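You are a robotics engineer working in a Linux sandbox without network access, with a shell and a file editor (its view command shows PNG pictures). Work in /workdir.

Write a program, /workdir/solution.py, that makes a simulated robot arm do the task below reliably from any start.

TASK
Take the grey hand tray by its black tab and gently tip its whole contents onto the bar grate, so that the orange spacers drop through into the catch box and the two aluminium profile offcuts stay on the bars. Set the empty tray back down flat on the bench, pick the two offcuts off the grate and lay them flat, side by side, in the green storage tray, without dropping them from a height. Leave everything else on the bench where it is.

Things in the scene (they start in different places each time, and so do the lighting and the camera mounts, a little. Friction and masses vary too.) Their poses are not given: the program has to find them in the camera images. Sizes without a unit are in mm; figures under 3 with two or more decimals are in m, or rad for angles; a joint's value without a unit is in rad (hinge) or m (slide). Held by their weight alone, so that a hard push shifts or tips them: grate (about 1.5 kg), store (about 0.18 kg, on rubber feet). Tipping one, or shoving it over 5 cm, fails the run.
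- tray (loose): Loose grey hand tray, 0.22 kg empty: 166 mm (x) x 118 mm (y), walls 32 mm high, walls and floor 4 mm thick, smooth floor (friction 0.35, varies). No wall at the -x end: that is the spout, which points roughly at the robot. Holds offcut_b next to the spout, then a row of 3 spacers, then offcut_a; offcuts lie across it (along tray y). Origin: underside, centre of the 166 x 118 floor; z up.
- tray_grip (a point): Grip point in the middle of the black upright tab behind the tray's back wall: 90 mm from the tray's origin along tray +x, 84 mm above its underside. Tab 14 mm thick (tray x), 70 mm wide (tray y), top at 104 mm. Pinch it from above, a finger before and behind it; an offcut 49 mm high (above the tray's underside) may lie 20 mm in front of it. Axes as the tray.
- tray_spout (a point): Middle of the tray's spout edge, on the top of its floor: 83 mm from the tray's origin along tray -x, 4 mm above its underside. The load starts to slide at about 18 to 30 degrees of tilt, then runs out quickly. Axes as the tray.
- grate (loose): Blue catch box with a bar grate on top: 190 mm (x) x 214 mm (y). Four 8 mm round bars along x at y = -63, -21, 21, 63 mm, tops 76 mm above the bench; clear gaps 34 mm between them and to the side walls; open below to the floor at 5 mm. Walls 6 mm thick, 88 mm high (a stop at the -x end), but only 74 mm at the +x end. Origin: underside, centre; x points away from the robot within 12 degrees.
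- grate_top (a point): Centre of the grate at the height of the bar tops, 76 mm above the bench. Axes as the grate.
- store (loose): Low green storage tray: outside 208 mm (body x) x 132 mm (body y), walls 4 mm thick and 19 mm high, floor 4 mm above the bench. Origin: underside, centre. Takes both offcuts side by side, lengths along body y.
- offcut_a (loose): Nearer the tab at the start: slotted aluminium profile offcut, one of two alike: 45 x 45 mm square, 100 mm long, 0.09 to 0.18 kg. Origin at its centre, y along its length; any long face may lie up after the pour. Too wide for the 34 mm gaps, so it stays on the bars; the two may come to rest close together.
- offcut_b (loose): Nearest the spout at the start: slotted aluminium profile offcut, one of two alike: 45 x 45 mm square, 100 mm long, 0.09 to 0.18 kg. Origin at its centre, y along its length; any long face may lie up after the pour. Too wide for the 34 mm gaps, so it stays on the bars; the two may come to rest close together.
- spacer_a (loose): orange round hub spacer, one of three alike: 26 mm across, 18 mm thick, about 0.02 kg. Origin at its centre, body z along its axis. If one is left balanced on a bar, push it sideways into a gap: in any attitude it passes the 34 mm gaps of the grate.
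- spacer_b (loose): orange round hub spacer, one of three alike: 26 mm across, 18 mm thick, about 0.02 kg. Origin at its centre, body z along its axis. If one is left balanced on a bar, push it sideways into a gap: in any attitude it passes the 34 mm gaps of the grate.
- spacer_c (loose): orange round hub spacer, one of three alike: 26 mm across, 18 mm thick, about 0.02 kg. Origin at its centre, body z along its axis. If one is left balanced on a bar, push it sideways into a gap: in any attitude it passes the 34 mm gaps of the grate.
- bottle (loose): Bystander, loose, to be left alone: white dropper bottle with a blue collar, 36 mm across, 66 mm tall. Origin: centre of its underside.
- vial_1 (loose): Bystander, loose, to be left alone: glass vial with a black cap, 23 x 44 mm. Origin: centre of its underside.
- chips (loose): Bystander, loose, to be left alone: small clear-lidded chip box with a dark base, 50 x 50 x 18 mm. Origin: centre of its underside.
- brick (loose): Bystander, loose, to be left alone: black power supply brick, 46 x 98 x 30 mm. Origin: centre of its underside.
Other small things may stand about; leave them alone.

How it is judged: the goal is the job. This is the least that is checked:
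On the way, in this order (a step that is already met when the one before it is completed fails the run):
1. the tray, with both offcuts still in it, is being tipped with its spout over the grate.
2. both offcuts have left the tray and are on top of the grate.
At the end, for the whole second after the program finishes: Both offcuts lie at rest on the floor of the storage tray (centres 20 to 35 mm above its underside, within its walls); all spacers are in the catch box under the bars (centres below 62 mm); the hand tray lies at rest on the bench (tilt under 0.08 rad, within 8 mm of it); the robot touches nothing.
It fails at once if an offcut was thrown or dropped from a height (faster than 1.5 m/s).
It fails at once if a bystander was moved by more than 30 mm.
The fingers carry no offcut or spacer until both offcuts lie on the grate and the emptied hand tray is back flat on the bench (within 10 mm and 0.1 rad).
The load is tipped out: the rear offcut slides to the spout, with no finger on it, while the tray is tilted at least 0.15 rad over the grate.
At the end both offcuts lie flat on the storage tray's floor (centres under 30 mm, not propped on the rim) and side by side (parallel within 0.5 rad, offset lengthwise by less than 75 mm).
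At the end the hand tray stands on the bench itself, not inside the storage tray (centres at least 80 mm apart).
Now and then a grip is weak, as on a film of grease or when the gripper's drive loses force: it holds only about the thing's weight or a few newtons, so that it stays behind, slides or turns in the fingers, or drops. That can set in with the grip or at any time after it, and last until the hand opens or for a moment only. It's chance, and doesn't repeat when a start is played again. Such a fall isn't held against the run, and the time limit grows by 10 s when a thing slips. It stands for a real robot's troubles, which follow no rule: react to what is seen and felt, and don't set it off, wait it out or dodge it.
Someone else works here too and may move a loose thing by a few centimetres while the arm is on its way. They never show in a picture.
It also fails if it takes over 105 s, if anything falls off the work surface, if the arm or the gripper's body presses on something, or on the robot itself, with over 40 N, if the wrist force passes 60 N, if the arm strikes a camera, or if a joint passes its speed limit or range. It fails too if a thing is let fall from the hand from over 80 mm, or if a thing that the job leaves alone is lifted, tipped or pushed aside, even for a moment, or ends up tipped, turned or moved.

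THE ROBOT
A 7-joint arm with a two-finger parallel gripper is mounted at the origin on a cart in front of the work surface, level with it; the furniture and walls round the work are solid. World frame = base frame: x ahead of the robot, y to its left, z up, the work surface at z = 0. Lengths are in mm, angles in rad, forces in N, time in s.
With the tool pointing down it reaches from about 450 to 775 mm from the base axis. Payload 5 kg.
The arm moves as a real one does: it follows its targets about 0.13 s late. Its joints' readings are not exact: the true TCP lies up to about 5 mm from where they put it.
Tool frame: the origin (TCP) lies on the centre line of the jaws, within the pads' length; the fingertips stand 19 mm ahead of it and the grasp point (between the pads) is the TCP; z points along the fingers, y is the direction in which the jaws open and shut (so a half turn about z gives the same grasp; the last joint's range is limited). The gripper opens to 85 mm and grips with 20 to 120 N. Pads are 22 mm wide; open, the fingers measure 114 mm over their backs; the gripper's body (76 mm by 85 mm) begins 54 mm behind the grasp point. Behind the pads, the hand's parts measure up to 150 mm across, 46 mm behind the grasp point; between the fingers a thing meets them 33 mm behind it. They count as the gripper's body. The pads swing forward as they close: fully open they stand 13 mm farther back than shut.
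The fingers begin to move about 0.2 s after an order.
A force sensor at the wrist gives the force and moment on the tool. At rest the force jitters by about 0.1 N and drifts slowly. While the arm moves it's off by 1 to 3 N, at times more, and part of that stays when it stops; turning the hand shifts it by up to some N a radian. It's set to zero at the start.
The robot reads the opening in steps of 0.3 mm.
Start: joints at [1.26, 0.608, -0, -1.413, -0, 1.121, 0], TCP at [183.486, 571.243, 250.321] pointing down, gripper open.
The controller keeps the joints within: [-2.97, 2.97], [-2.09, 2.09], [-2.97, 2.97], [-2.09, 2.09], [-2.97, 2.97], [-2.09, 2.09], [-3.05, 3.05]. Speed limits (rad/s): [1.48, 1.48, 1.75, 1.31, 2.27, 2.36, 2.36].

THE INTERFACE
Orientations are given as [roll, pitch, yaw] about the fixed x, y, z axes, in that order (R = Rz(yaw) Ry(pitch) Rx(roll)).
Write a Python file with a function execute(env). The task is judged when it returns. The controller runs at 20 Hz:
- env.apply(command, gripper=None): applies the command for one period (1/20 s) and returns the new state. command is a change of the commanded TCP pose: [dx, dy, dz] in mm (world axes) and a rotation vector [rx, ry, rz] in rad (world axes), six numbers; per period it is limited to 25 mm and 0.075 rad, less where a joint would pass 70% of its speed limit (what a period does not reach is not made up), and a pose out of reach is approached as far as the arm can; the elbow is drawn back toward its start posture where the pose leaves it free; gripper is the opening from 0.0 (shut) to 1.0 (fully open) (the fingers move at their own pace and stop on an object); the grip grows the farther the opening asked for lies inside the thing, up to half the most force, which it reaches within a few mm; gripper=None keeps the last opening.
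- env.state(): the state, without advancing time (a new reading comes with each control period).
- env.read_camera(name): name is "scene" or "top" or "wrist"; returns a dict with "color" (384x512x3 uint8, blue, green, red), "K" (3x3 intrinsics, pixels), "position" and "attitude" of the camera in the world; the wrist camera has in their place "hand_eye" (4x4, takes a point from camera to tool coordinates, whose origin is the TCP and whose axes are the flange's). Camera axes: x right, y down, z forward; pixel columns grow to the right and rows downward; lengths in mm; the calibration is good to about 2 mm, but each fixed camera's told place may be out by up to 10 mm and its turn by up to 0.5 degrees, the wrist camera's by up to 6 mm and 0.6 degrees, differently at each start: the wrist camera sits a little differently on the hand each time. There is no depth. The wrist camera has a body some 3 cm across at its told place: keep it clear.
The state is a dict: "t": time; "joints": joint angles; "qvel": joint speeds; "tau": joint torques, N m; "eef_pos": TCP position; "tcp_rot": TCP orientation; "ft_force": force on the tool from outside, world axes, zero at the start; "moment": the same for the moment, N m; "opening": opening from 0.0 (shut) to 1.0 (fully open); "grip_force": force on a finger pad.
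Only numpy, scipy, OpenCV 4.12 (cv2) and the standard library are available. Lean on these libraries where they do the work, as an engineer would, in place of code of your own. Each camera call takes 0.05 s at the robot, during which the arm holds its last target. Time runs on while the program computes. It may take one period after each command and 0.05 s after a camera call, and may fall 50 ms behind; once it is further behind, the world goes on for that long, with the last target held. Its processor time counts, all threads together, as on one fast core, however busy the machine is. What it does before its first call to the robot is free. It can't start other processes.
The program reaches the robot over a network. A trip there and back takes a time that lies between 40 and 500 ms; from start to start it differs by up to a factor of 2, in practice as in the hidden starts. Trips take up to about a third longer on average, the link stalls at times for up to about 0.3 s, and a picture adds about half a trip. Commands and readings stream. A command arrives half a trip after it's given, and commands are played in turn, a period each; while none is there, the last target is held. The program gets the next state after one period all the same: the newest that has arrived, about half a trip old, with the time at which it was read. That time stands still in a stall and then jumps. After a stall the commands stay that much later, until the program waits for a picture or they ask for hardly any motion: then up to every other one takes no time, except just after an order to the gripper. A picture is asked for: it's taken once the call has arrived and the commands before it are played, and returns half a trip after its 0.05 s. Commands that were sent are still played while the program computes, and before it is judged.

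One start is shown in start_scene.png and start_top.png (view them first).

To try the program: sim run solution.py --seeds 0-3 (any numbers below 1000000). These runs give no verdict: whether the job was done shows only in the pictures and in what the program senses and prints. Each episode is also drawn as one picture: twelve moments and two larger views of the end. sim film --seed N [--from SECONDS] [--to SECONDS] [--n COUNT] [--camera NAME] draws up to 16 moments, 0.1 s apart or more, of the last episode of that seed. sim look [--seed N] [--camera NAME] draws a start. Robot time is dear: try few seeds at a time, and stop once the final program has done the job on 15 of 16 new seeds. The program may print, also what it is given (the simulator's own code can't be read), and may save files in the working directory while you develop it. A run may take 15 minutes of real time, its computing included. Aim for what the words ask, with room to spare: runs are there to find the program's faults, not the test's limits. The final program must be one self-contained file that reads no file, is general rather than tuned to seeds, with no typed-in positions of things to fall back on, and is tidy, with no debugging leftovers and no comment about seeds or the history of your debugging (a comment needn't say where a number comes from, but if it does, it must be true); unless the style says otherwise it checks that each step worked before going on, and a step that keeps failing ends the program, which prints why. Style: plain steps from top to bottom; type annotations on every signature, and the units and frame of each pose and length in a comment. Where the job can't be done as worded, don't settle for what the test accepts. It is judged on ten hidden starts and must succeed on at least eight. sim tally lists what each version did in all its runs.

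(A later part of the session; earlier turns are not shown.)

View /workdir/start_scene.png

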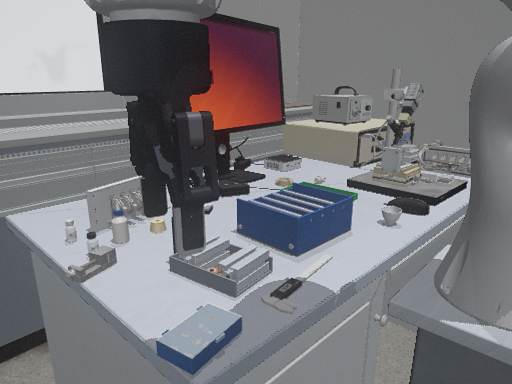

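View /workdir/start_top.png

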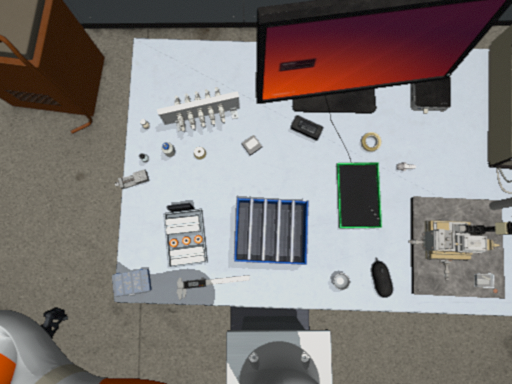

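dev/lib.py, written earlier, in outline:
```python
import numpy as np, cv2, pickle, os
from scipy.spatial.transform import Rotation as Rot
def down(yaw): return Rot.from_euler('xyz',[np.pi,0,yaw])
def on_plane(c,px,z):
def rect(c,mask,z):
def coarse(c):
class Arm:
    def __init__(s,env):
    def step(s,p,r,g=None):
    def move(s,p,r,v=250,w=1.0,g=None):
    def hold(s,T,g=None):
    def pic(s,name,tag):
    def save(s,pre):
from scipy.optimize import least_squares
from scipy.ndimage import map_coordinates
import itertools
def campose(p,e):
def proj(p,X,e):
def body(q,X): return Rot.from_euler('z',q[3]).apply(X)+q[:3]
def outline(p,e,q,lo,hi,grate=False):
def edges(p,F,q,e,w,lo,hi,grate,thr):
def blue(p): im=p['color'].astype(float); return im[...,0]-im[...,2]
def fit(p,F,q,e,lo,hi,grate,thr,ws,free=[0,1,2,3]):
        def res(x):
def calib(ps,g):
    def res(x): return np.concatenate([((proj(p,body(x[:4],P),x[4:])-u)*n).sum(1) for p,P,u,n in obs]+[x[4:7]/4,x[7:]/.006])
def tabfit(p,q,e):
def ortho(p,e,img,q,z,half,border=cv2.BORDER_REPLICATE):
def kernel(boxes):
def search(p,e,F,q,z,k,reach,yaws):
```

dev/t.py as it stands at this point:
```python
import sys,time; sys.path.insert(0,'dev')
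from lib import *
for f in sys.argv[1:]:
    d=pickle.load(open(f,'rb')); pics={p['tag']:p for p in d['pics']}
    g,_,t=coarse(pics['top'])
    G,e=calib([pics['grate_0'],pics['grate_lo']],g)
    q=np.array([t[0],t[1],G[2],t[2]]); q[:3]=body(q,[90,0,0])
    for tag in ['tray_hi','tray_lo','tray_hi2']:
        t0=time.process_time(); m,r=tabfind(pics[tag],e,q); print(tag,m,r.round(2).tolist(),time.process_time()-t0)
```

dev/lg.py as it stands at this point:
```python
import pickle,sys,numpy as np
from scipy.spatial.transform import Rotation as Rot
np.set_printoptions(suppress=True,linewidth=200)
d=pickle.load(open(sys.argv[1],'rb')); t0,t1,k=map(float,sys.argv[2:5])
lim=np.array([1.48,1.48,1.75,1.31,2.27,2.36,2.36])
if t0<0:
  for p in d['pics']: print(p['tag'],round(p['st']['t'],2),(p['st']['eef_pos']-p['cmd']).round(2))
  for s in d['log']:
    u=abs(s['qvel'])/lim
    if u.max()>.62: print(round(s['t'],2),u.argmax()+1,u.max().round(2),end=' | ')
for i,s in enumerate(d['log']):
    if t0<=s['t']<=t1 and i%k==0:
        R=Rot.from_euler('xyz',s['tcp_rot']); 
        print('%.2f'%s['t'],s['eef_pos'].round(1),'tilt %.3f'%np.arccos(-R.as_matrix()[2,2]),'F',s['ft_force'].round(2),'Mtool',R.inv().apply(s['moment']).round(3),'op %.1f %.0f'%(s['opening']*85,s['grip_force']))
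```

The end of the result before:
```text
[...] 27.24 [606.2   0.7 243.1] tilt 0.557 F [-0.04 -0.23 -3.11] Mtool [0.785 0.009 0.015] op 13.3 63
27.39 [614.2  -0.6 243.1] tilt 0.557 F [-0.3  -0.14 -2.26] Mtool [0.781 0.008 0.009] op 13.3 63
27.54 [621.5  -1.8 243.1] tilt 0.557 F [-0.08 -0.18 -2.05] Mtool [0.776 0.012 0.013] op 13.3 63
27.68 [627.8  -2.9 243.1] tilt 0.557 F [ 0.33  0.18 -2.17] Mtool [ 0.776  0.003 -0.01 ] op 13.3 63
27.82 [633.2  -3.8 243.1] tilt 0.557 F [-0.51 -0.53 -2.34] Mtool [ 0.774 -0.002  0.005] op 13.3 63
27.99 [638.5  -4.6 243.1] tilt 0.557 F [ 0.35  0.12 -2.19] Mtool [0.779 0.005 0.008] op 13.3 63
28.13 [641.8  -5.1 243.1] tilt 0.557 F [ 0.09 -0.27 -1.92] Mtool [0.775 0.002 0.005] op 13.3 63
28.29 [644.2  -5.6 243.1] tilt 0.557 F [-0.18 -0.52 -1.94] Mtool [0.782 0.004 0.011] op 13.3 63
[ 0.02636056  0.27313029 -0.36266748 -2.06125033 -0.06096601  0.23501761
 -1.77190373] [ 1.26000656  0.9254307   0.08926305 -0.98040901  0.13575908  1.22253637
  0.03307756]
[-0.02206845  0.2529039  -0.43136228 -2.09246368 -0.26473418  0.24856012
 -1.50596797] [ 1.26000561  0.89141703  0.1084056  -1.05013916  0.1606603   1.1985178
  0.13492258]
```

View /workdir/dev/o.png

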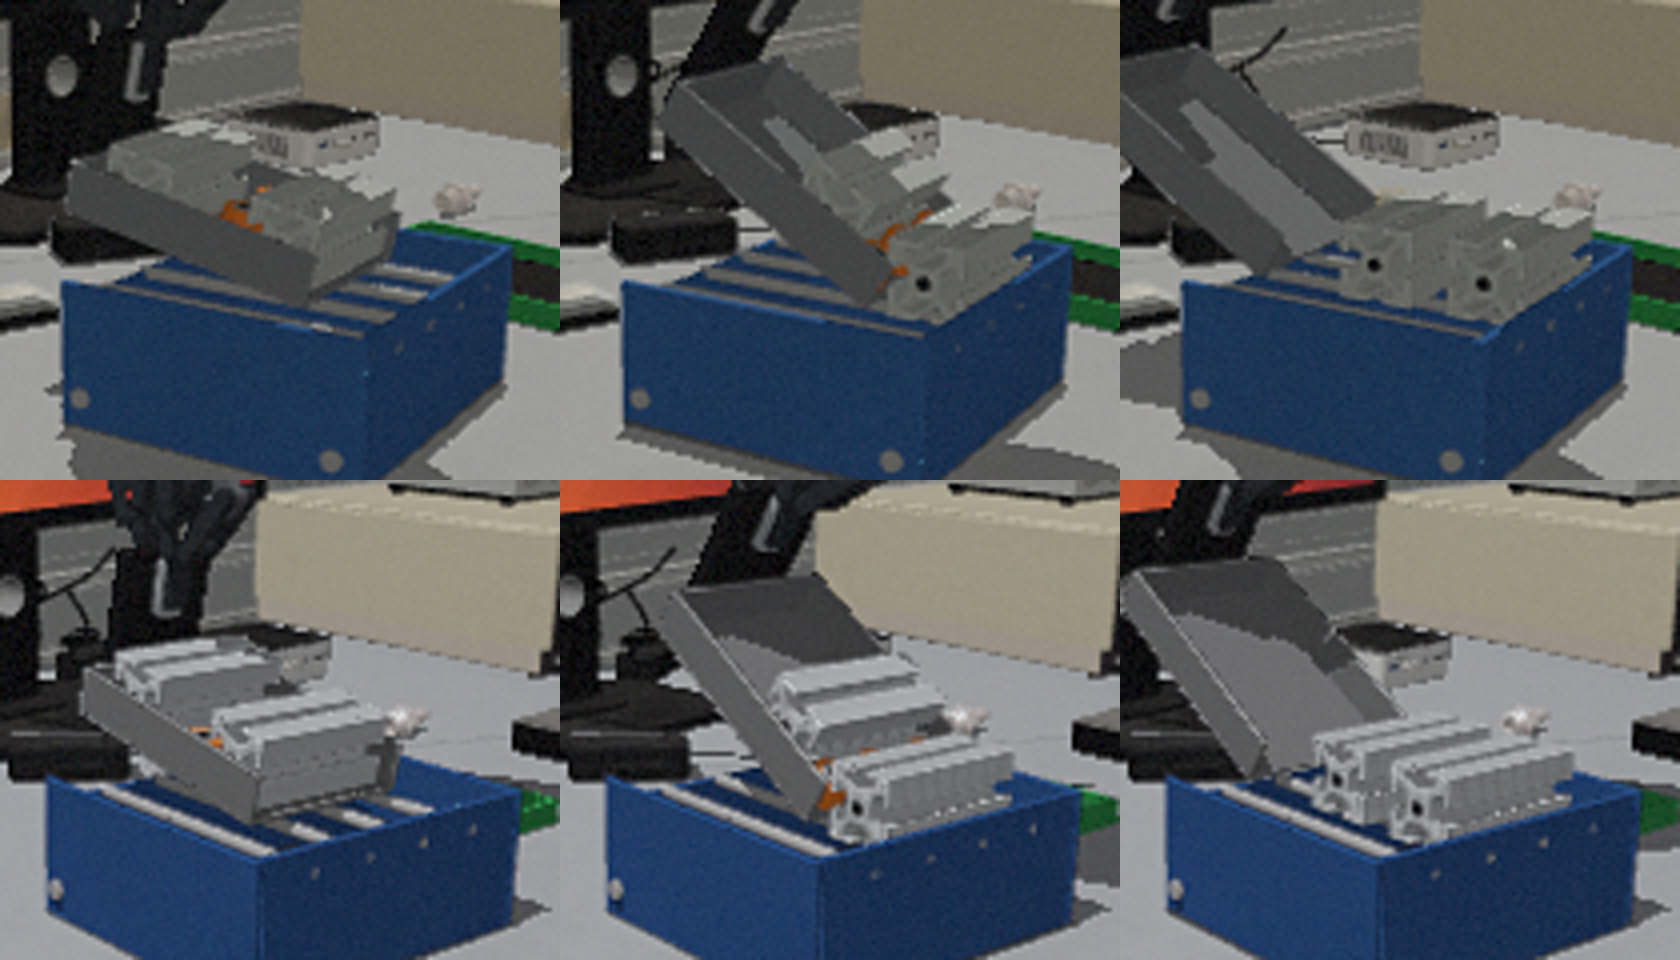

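```bash
cd /workdir; cat > dev/t.py <<'E'
import sys,time; sys.path.insert(0,'dev')
from lib import *
np.set_printoptions(suppress=True,linewidth=200)
ims=[]
for f in sys.argv[1:]:
    d=pickle.load(open(f,'rb')); pics={p['tag']:p for p in d['pics']}
    g,_,t=coarse(pics['top'])
    G,e=calib([pics['grate_0'],pics['grate_90']],g); print(G.round(3))
    for tag in ['grate_0','grate_90','over','after','after_b','after_a']:
        p=pics[tag]; q,o,r=fit(p,blue(p),G,e,GL,GH,True,14,(40,10,4),[0,1,3]); print(tag,p['st']['t'],q.round(3),len(r),(abs(r)<1).sum())
        if 'after' in tag: ims.append(cv2.resize(ortho(p,e,p['color'],q,121,110),None,fx=2.7,fy=2.7,interpolation=cv2.INTER_CUBIC))
cv2.imwrite('dev/o.png',np.vstack([np.hstack(ims[:3]),np.hstack(ims[3:])]))
E
python3 dev/t.py data/e2*
```

View /workdir/dev/o.png

```text
[467.608  22.62   -1.761  -0.162]
grate_0 3.6 [467.537  22.606  -1.761  -0.163] 188 188
grate_90 6.3 [467.615  22.651  -1.761  -0.162] 184 180
over 17.7667 [466.23   23.464  -1.761  -0.162] 112 104
after 39.5917 [447.792  27.256  -1.761  -0.048] 136 132
after_b 40.875 [442.586  45.463  -1.761  -0.047] 139 125
after_a 42.2417 [441.91   45.824  -1.761  -0.049] 110 106
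[482.703  55.202   0.12    0.187]
grate_0 3.3167 [482.692  55.207   0.12    0.187] 196 196
grate_90 6.0083 [482.726  55.205   0.12    0.187] 181 181
over 16.2167 [481.513  54.599   0.12    0.188] 113 108
after 36.5333 [482.43   54.967   0.12    0.186] 119 115
after_b 37.7417 [482.95   54.819   0.12    0.187] 110 97
after_a 39.0917 [482.212  54.658   0.12    0.187] 111 103
```

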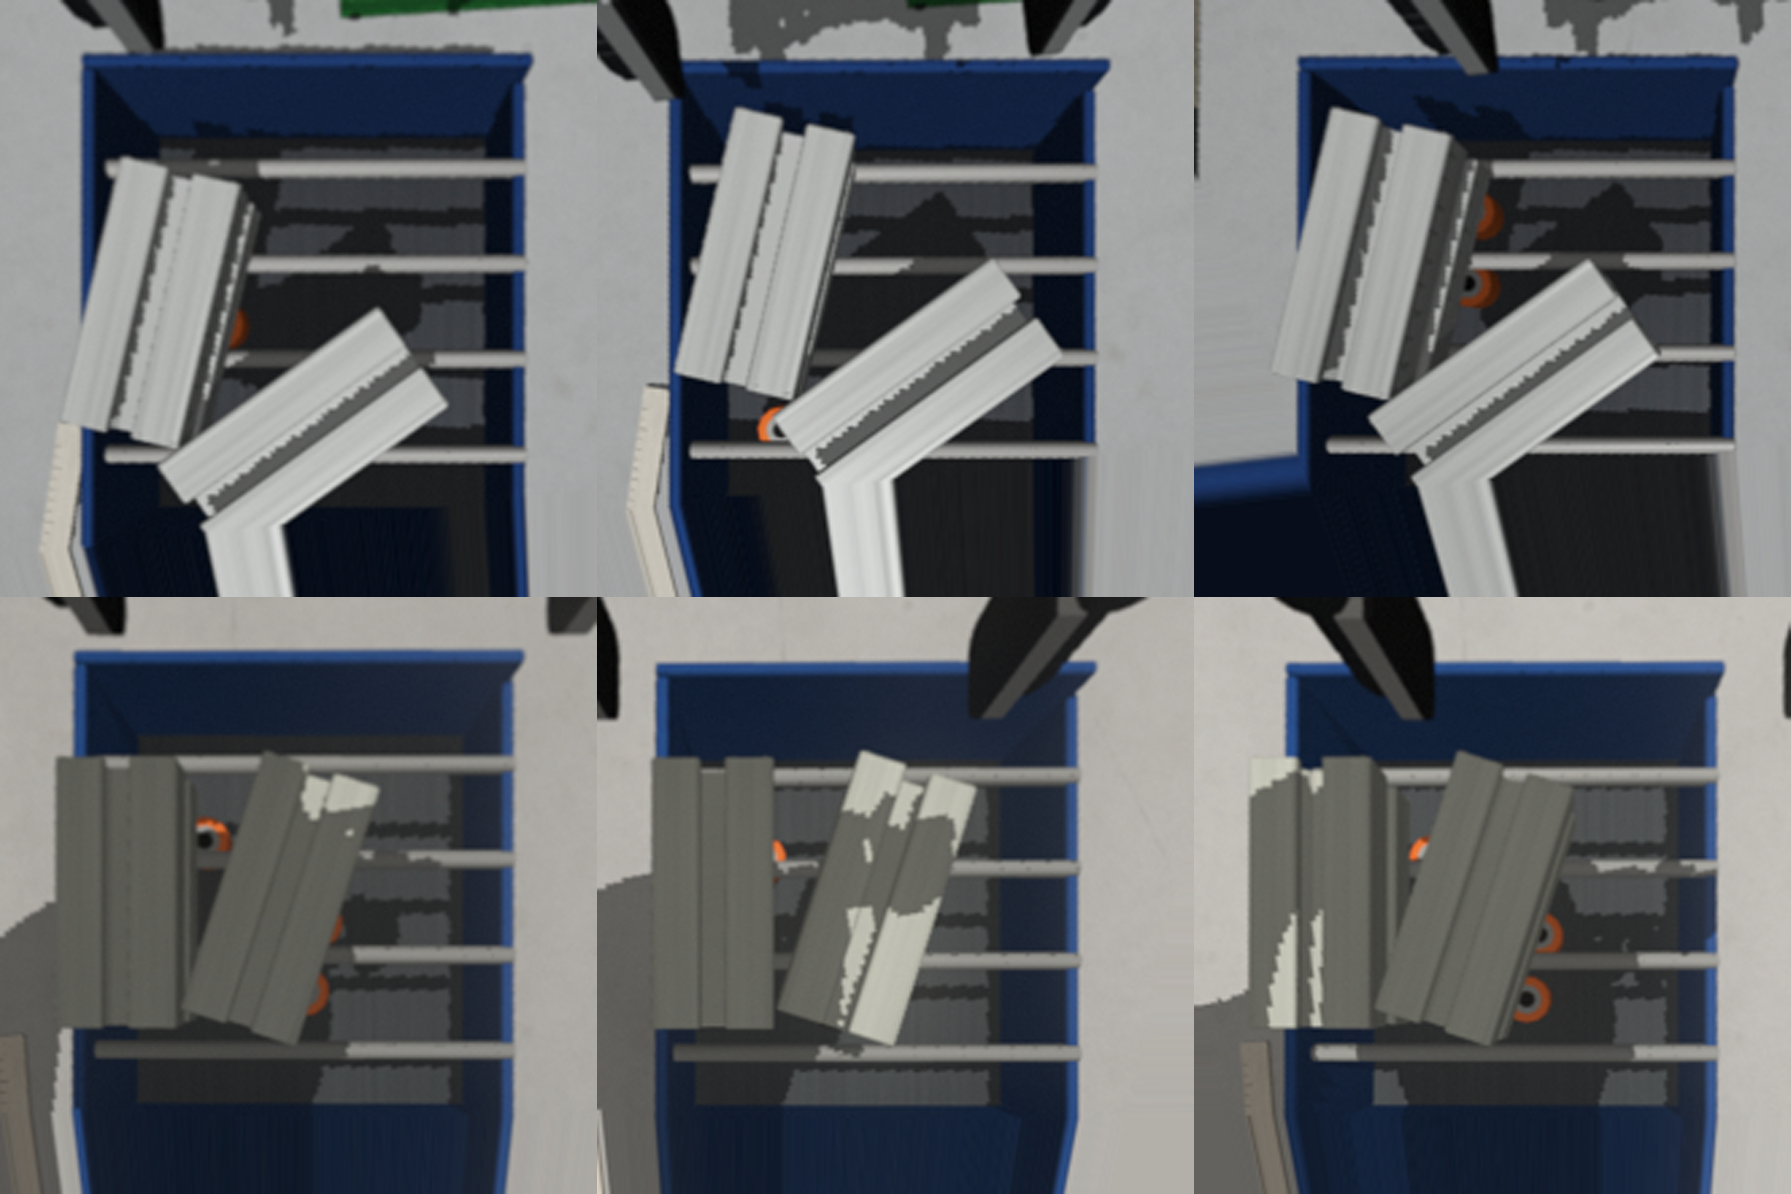

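```bash
cd /workdir; python3 dev/lg.py data/e2_389927.pkl 30.5 33.5 3; cat > dev/t.py <<'E'
import sys,time; sys.path.insert(0,'dev')
from lib import *
cv2.setNumThreads(1)
np.set_printoptions(suppress=True,linewidth=200)
def ortho2(p,e,img,q,z,half,mm):
    s=np.array([[-half,-half],[half,-half],[half,half],[-half,half]],float)
    u=proj(p,body(q,np.c_[s*mm,np.full(4,z)]),e)
    H=cv2.getPerspectiveTransform((s+half).astype(np.float32),u.astype(np.float32))
    return cv2.warpPerspective(img,H,(2*half+1,2*half+1),flags=cv2.INTER_LINEAR|cv2.WARP_INVERSE_MAP,borderMode=cv2.BORDER_REPLICATE)
def prof(spans,mm,h):
    x=np.arange(-int(h/mm),int(h/mm)+1); k=np.zeros(len(x),np.float32)
    for a,b,w in spans:
        m=np.clip(np.minimum(x-a/mm,b/mm-x)+.5,0,1); k+=w*m/m.sum()
    return k
def sym(s): return [(a,b,w/2) for a,b,w in s]+[(-b,-a,w/2) for a,b,w in s]
def score(o,mm):
    gx=cv2.Scharr(o,-1,1,0)/16; gy=cv2.Scharr(o,-1,0,1)/16
    n=int(6/mm)*2+1
    ax=np.abs(cv2.blur(gx,(1,n))); ay=np.abs(cv2.blur(gy,(n//2|1,1)))
    ex=ax/(ax+.08); ey=ay/(ay+.08)
    a=cv2.sepFilter2D(ex,-1,prof(sym([(21.5,23.5,.45),(4,6,.25),(9,19,-.7)]),mm,26),prof([(-47,47,1)],mm,54))
    b=cv2.sepFilter2D(ey,-1,prof(sym([(7,21,1)]),mm,26),prof(sym([(49,51,.5),(0,46,-.7)]),mm,54))
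    return a+b
def find(p,e,q,z,reach,yaws,mm,excl=[]):
    L=np.log(p['color'].astype(np.float32).mean(2)+15); r=int(reach/mm); half=r+int(62/mm); out=[]
    for dy in yaws:
        qq=np.array(q,float); qq[3]+=dy
        s=score(ortho2(p,e,L,qq,z,half,mm),mm)[half-r:half+r+1,half-r:half+r+1].copy()
        for _ in range(3):
            _,m,_,(i,j)=cv2.minMaxLoc(s); cv2.circle(s,(i,j),int(8/mm),-1,-1)
            out.append((m,np.r_[body(qq,[(i-r)*mm,(j-r)*mm,0]),qq[3]]))
    return sorted(out,key=lambda t:-t[0])
ims=[]
for f in sys.argv[1:]:
    d=pickle.load(open(f,'rb')); pics={p['tag']:p for p in d['pics']}
    g,_,t=coarse(pics['top'])
    G,e=calib([pics['grate_0'],pics['grate_90']],g)
    for tag in ['grate_90','after','after_b','after_a']:
        p=pics[tag]; t0=time.process_time(); c=find(p,e,G,121,110,np.radians(np.arange(-90,90,3)),1.5); keep=[]
        for m,q in c:
            if all(np.hypot(*(q-k)[:2])>10 or abs(q[3]-k[3])>.2 for _,k in keep): keep.append((m,q))
            if len(keep)==5: break
        print(tag,time.process_time()-t0); im=cv2.resize(p['color'],None,fx=1,fy=1)
        for n,(m,q) in enumerate(keep):
            m2,q=find(p,e,q,121,4,np.arange(-.04,.041,.01),.75)[0]; print('  ',round(m,2),round(m2,2),q.round(2))
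            if n<3: cv2.polylines(im,[(proj(p,body(q,[[-22.5,-50,121],[22.5,-50,121],[22.5,50,121],[-22.5,50,121]]),e)).round().astype(np.int32)],True,[(0,0,255),(0,255,0),(255,0,255)][n])
        ims.append(im)
cv2.imwrite('dev/o.png',np.vstack([np.hstack(ims[:4]),np.hstack(ims[4:])]))
E
python3 dev/t.py data/e2*
```

View /workdir/dev/o.png

```text
30.57 [680.6 -11.6 243.2] tilt 0.318 F [-0.02 -0.51 -2.31] Mtool [0.419 0.007 0.013] op 13.3 63
30.63 [684.  -12.1 236. ] tilt 0.266 F [-0.42 -0.55 -1.98] Mtool [ 0.328  0.006 -0.   ] op 13.3 63
30.63 [684.  -12.1 236. ] tilt 0.266 F [-0.42 -0.55 -1.98] Mtool [ 0.328  0.006 -0.   ] op 13.3 63
31.02 [694.4 -13.8 212. ] tilt 0.096 F [-1.58 -0.45 -0.95] Mtool [ 0.109 -0.001 -0.001] op 13.3 63
31.17 [697.7 -14.2 205.1] tilt 0.046 F [ 0.45 -0.6  -2.54] Mtool [-0.024  0.007  0.002] op 13.3 63
31.31 [700.  -14.7 199.7] tilt 0.010 F [ 1.06 -0.82 -2.34] Mtool [-0.132 -0.011 -0.003] op 13.3 63
31.45 [699.7 -13.2 198.5] tilt 0.001 F [ 0.8  -0.82 -2.34] Mtool [-0.12  -0.05  -0.008] op 13.3 63
31.60 [696.4  -6.4 198.4] tilt 0.001 F [ 0.51 -1.24 -2.41] Mtool [-0.144 -0.042  0.004] op 13.3 63
31.77 [689.2   8.5 198.4] tilt 0.001 F [ 0.7  -1.38 -2.92] Mtool [-0.114 -0.034 -0.006] op 13.3 63
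31.91 [680.5  26.6 198.5] tilt 0.001 F [-0.04 -0.51 -2.18] Mtool [-0.136 -0.027 -0.002] op 13.3 63
32.07 [668.2  52.1 198.5] tilt 0.001 F [-0.12 -0.79 -2.4 ] Mtool [-0.08  -0.016  0.003] op 13.3 63
32.21 [655.3  78.7 198.5] tilt 0.001 F [ 1.72 -0.68 -2.55] Mtool [-0.516 -0.171 -0.132] op 13.3 63
32.37 [639.9 111.4 198.7] tilt 0.002 F [ 2.82 -0.63 -1.36] Mtool [-0.663 -0.14  -0.202] op 13.3 63
32.48 [628.3 135.1 198.6] tilt 0.001 F [ 3.56 -1.04 -1.27] Mtool [-0.93  -0.169 -0.279] op 13.3 63
32.67 [607.4 177.7 198.5] tilt 0.001 F [-0.25  0.35 -1.88] Mtool [-0.138  0.082  0.009] op 13.3 63
32.81 [592.4 208.4 198.5] tilt 0.001 F [ 0.33  0.05 -2.55] Mtool [-0.091  0.019  0.005] op 13.3 63
32.97 [576.8 240.5 198.5] tilt 0.001 F [-0.68  0.59 -2.36] Mtool [-0.103  0.032  0.018] op 13.3 63
33.11 [564.2 266.2 198.5] tilt 0.001 F [-0.33  0.14 -2.86] Mtool [-0.089  0.046  0.003] op 13.3 63
33.26 [552.9 289.3 198.5] tilt 0.001 F [ 0.09  0.3  -2.16] Mtool [-0.082  0.054 -0.002] op 13.3 63
33.42 [543.7 308.1 198.5] tilt 0.001 F [ 0.03  0.44 -2.19] Mtool [-0.08   0.052  0.006] op 13.3 63
grate_90 0.37714338999999986
   0.56 0.48 [477.89   6.5   -1.76  -1.73]
   0.54 0.47 [460.25  10.15  -1.76  -1.74]
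   0.54 0.43 [503.69  85.11  -1.76  -1.74]
   0.47 0.43 [504.11  84.51  -1.76   1.4 ]
   0.46 0.44 [490.63  87.26  -1.76  -1.72]
after 0.35260070100000007
   0.75 0.76 [451.96  78.1   -1.76   0.9 ]
   0.75 0.77 [392.97  31.7   -1.76   0.18]
   0.47 0.48 [460.07  71.42  -1.76   0.9 ]
   0.44 0.44 [434.37  56.61  -1.76   0.88]
   0.43 0.45 [366.06  26.8   -1.76   0.18]
after_b 0.37734507100000014
   0.81 0.83 [392.98  31.67  -1.76   0.18]
   0.75 0.74 [452.53  77.61  -1.76   0.9 ]
   0.51 0.52 [464.58  68.68  -1.76   0.9 ]
   0.45 0.49 [391.49  38.29  -1.76   0.17]
   0.44 0.45 [396.8    9.52  -1.76   0.18]
after_a 0.2917413870000001
   0.78 0.75 [392.24  31.53  -1.76   0.18]
   0.76 0.76 [451.37  78.56  -1.76   0.9 ]
   0.45 0.43 [365.66  26.79  -1.76   0.18]
   0.43 0.47 [458.9   72.79  -1.76   0.91]
   0.43 0.43 [396.06   9.37  -1.76   0.16]
grate_90 0.2790455810000001
   0.51 0.41 [472.35  49.43   0.12  -1.38]
   0.5 0.4 [487.08  52.21   0.12  -1.38]
   0.48 0.39 [454.8   45.34   0.12  -1.38]
   0.46 0.4 [472.04  49.18   0.12   1.75]
   0.45 0.39 [486.83  52.01   0.12   1.75]
after 0.26916589999999996
   0.7 0.64 [415.92  41.04   0.12   0.19]
   0.67 0.64 [475.34  54.59   0.12   0.5 ]
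   0.45 0.4 [443.92  46.35   0.12   0.17]
   0.39 0.41 [532.85  68.51   0.12   0.19]
   0.38 0.33 [478.43 110.12   0.12  -1.36]
after_b 0.2624760000000004
   0.68 0.67 [476.    54.95   0.12   0.5 ]
   0.67 0.65 [416.66  41.18   0.12   0.19]
   0.51 0.49 [470.23  65.47   0.12   0.51]
   0.44 0.41 [443.92  46.34   0.12   0.19]
   0.39 0.4 [414.3   53.71   0.12   0.18]
after_a 0.27555304000000014
   0.7 0.63 [475.34  54.59   0.12   0.5 ]
   0.65 0.64 [415.92  41.05   0.12   0.2 ]
   0.46 0.41 [442.45  46.06   0.12   0.19]
   0.46 0.44 [413.69  52.84   0.12   0.2 ]
   0.39 0.36 [445.76  52.4    0.12   0.45]
```

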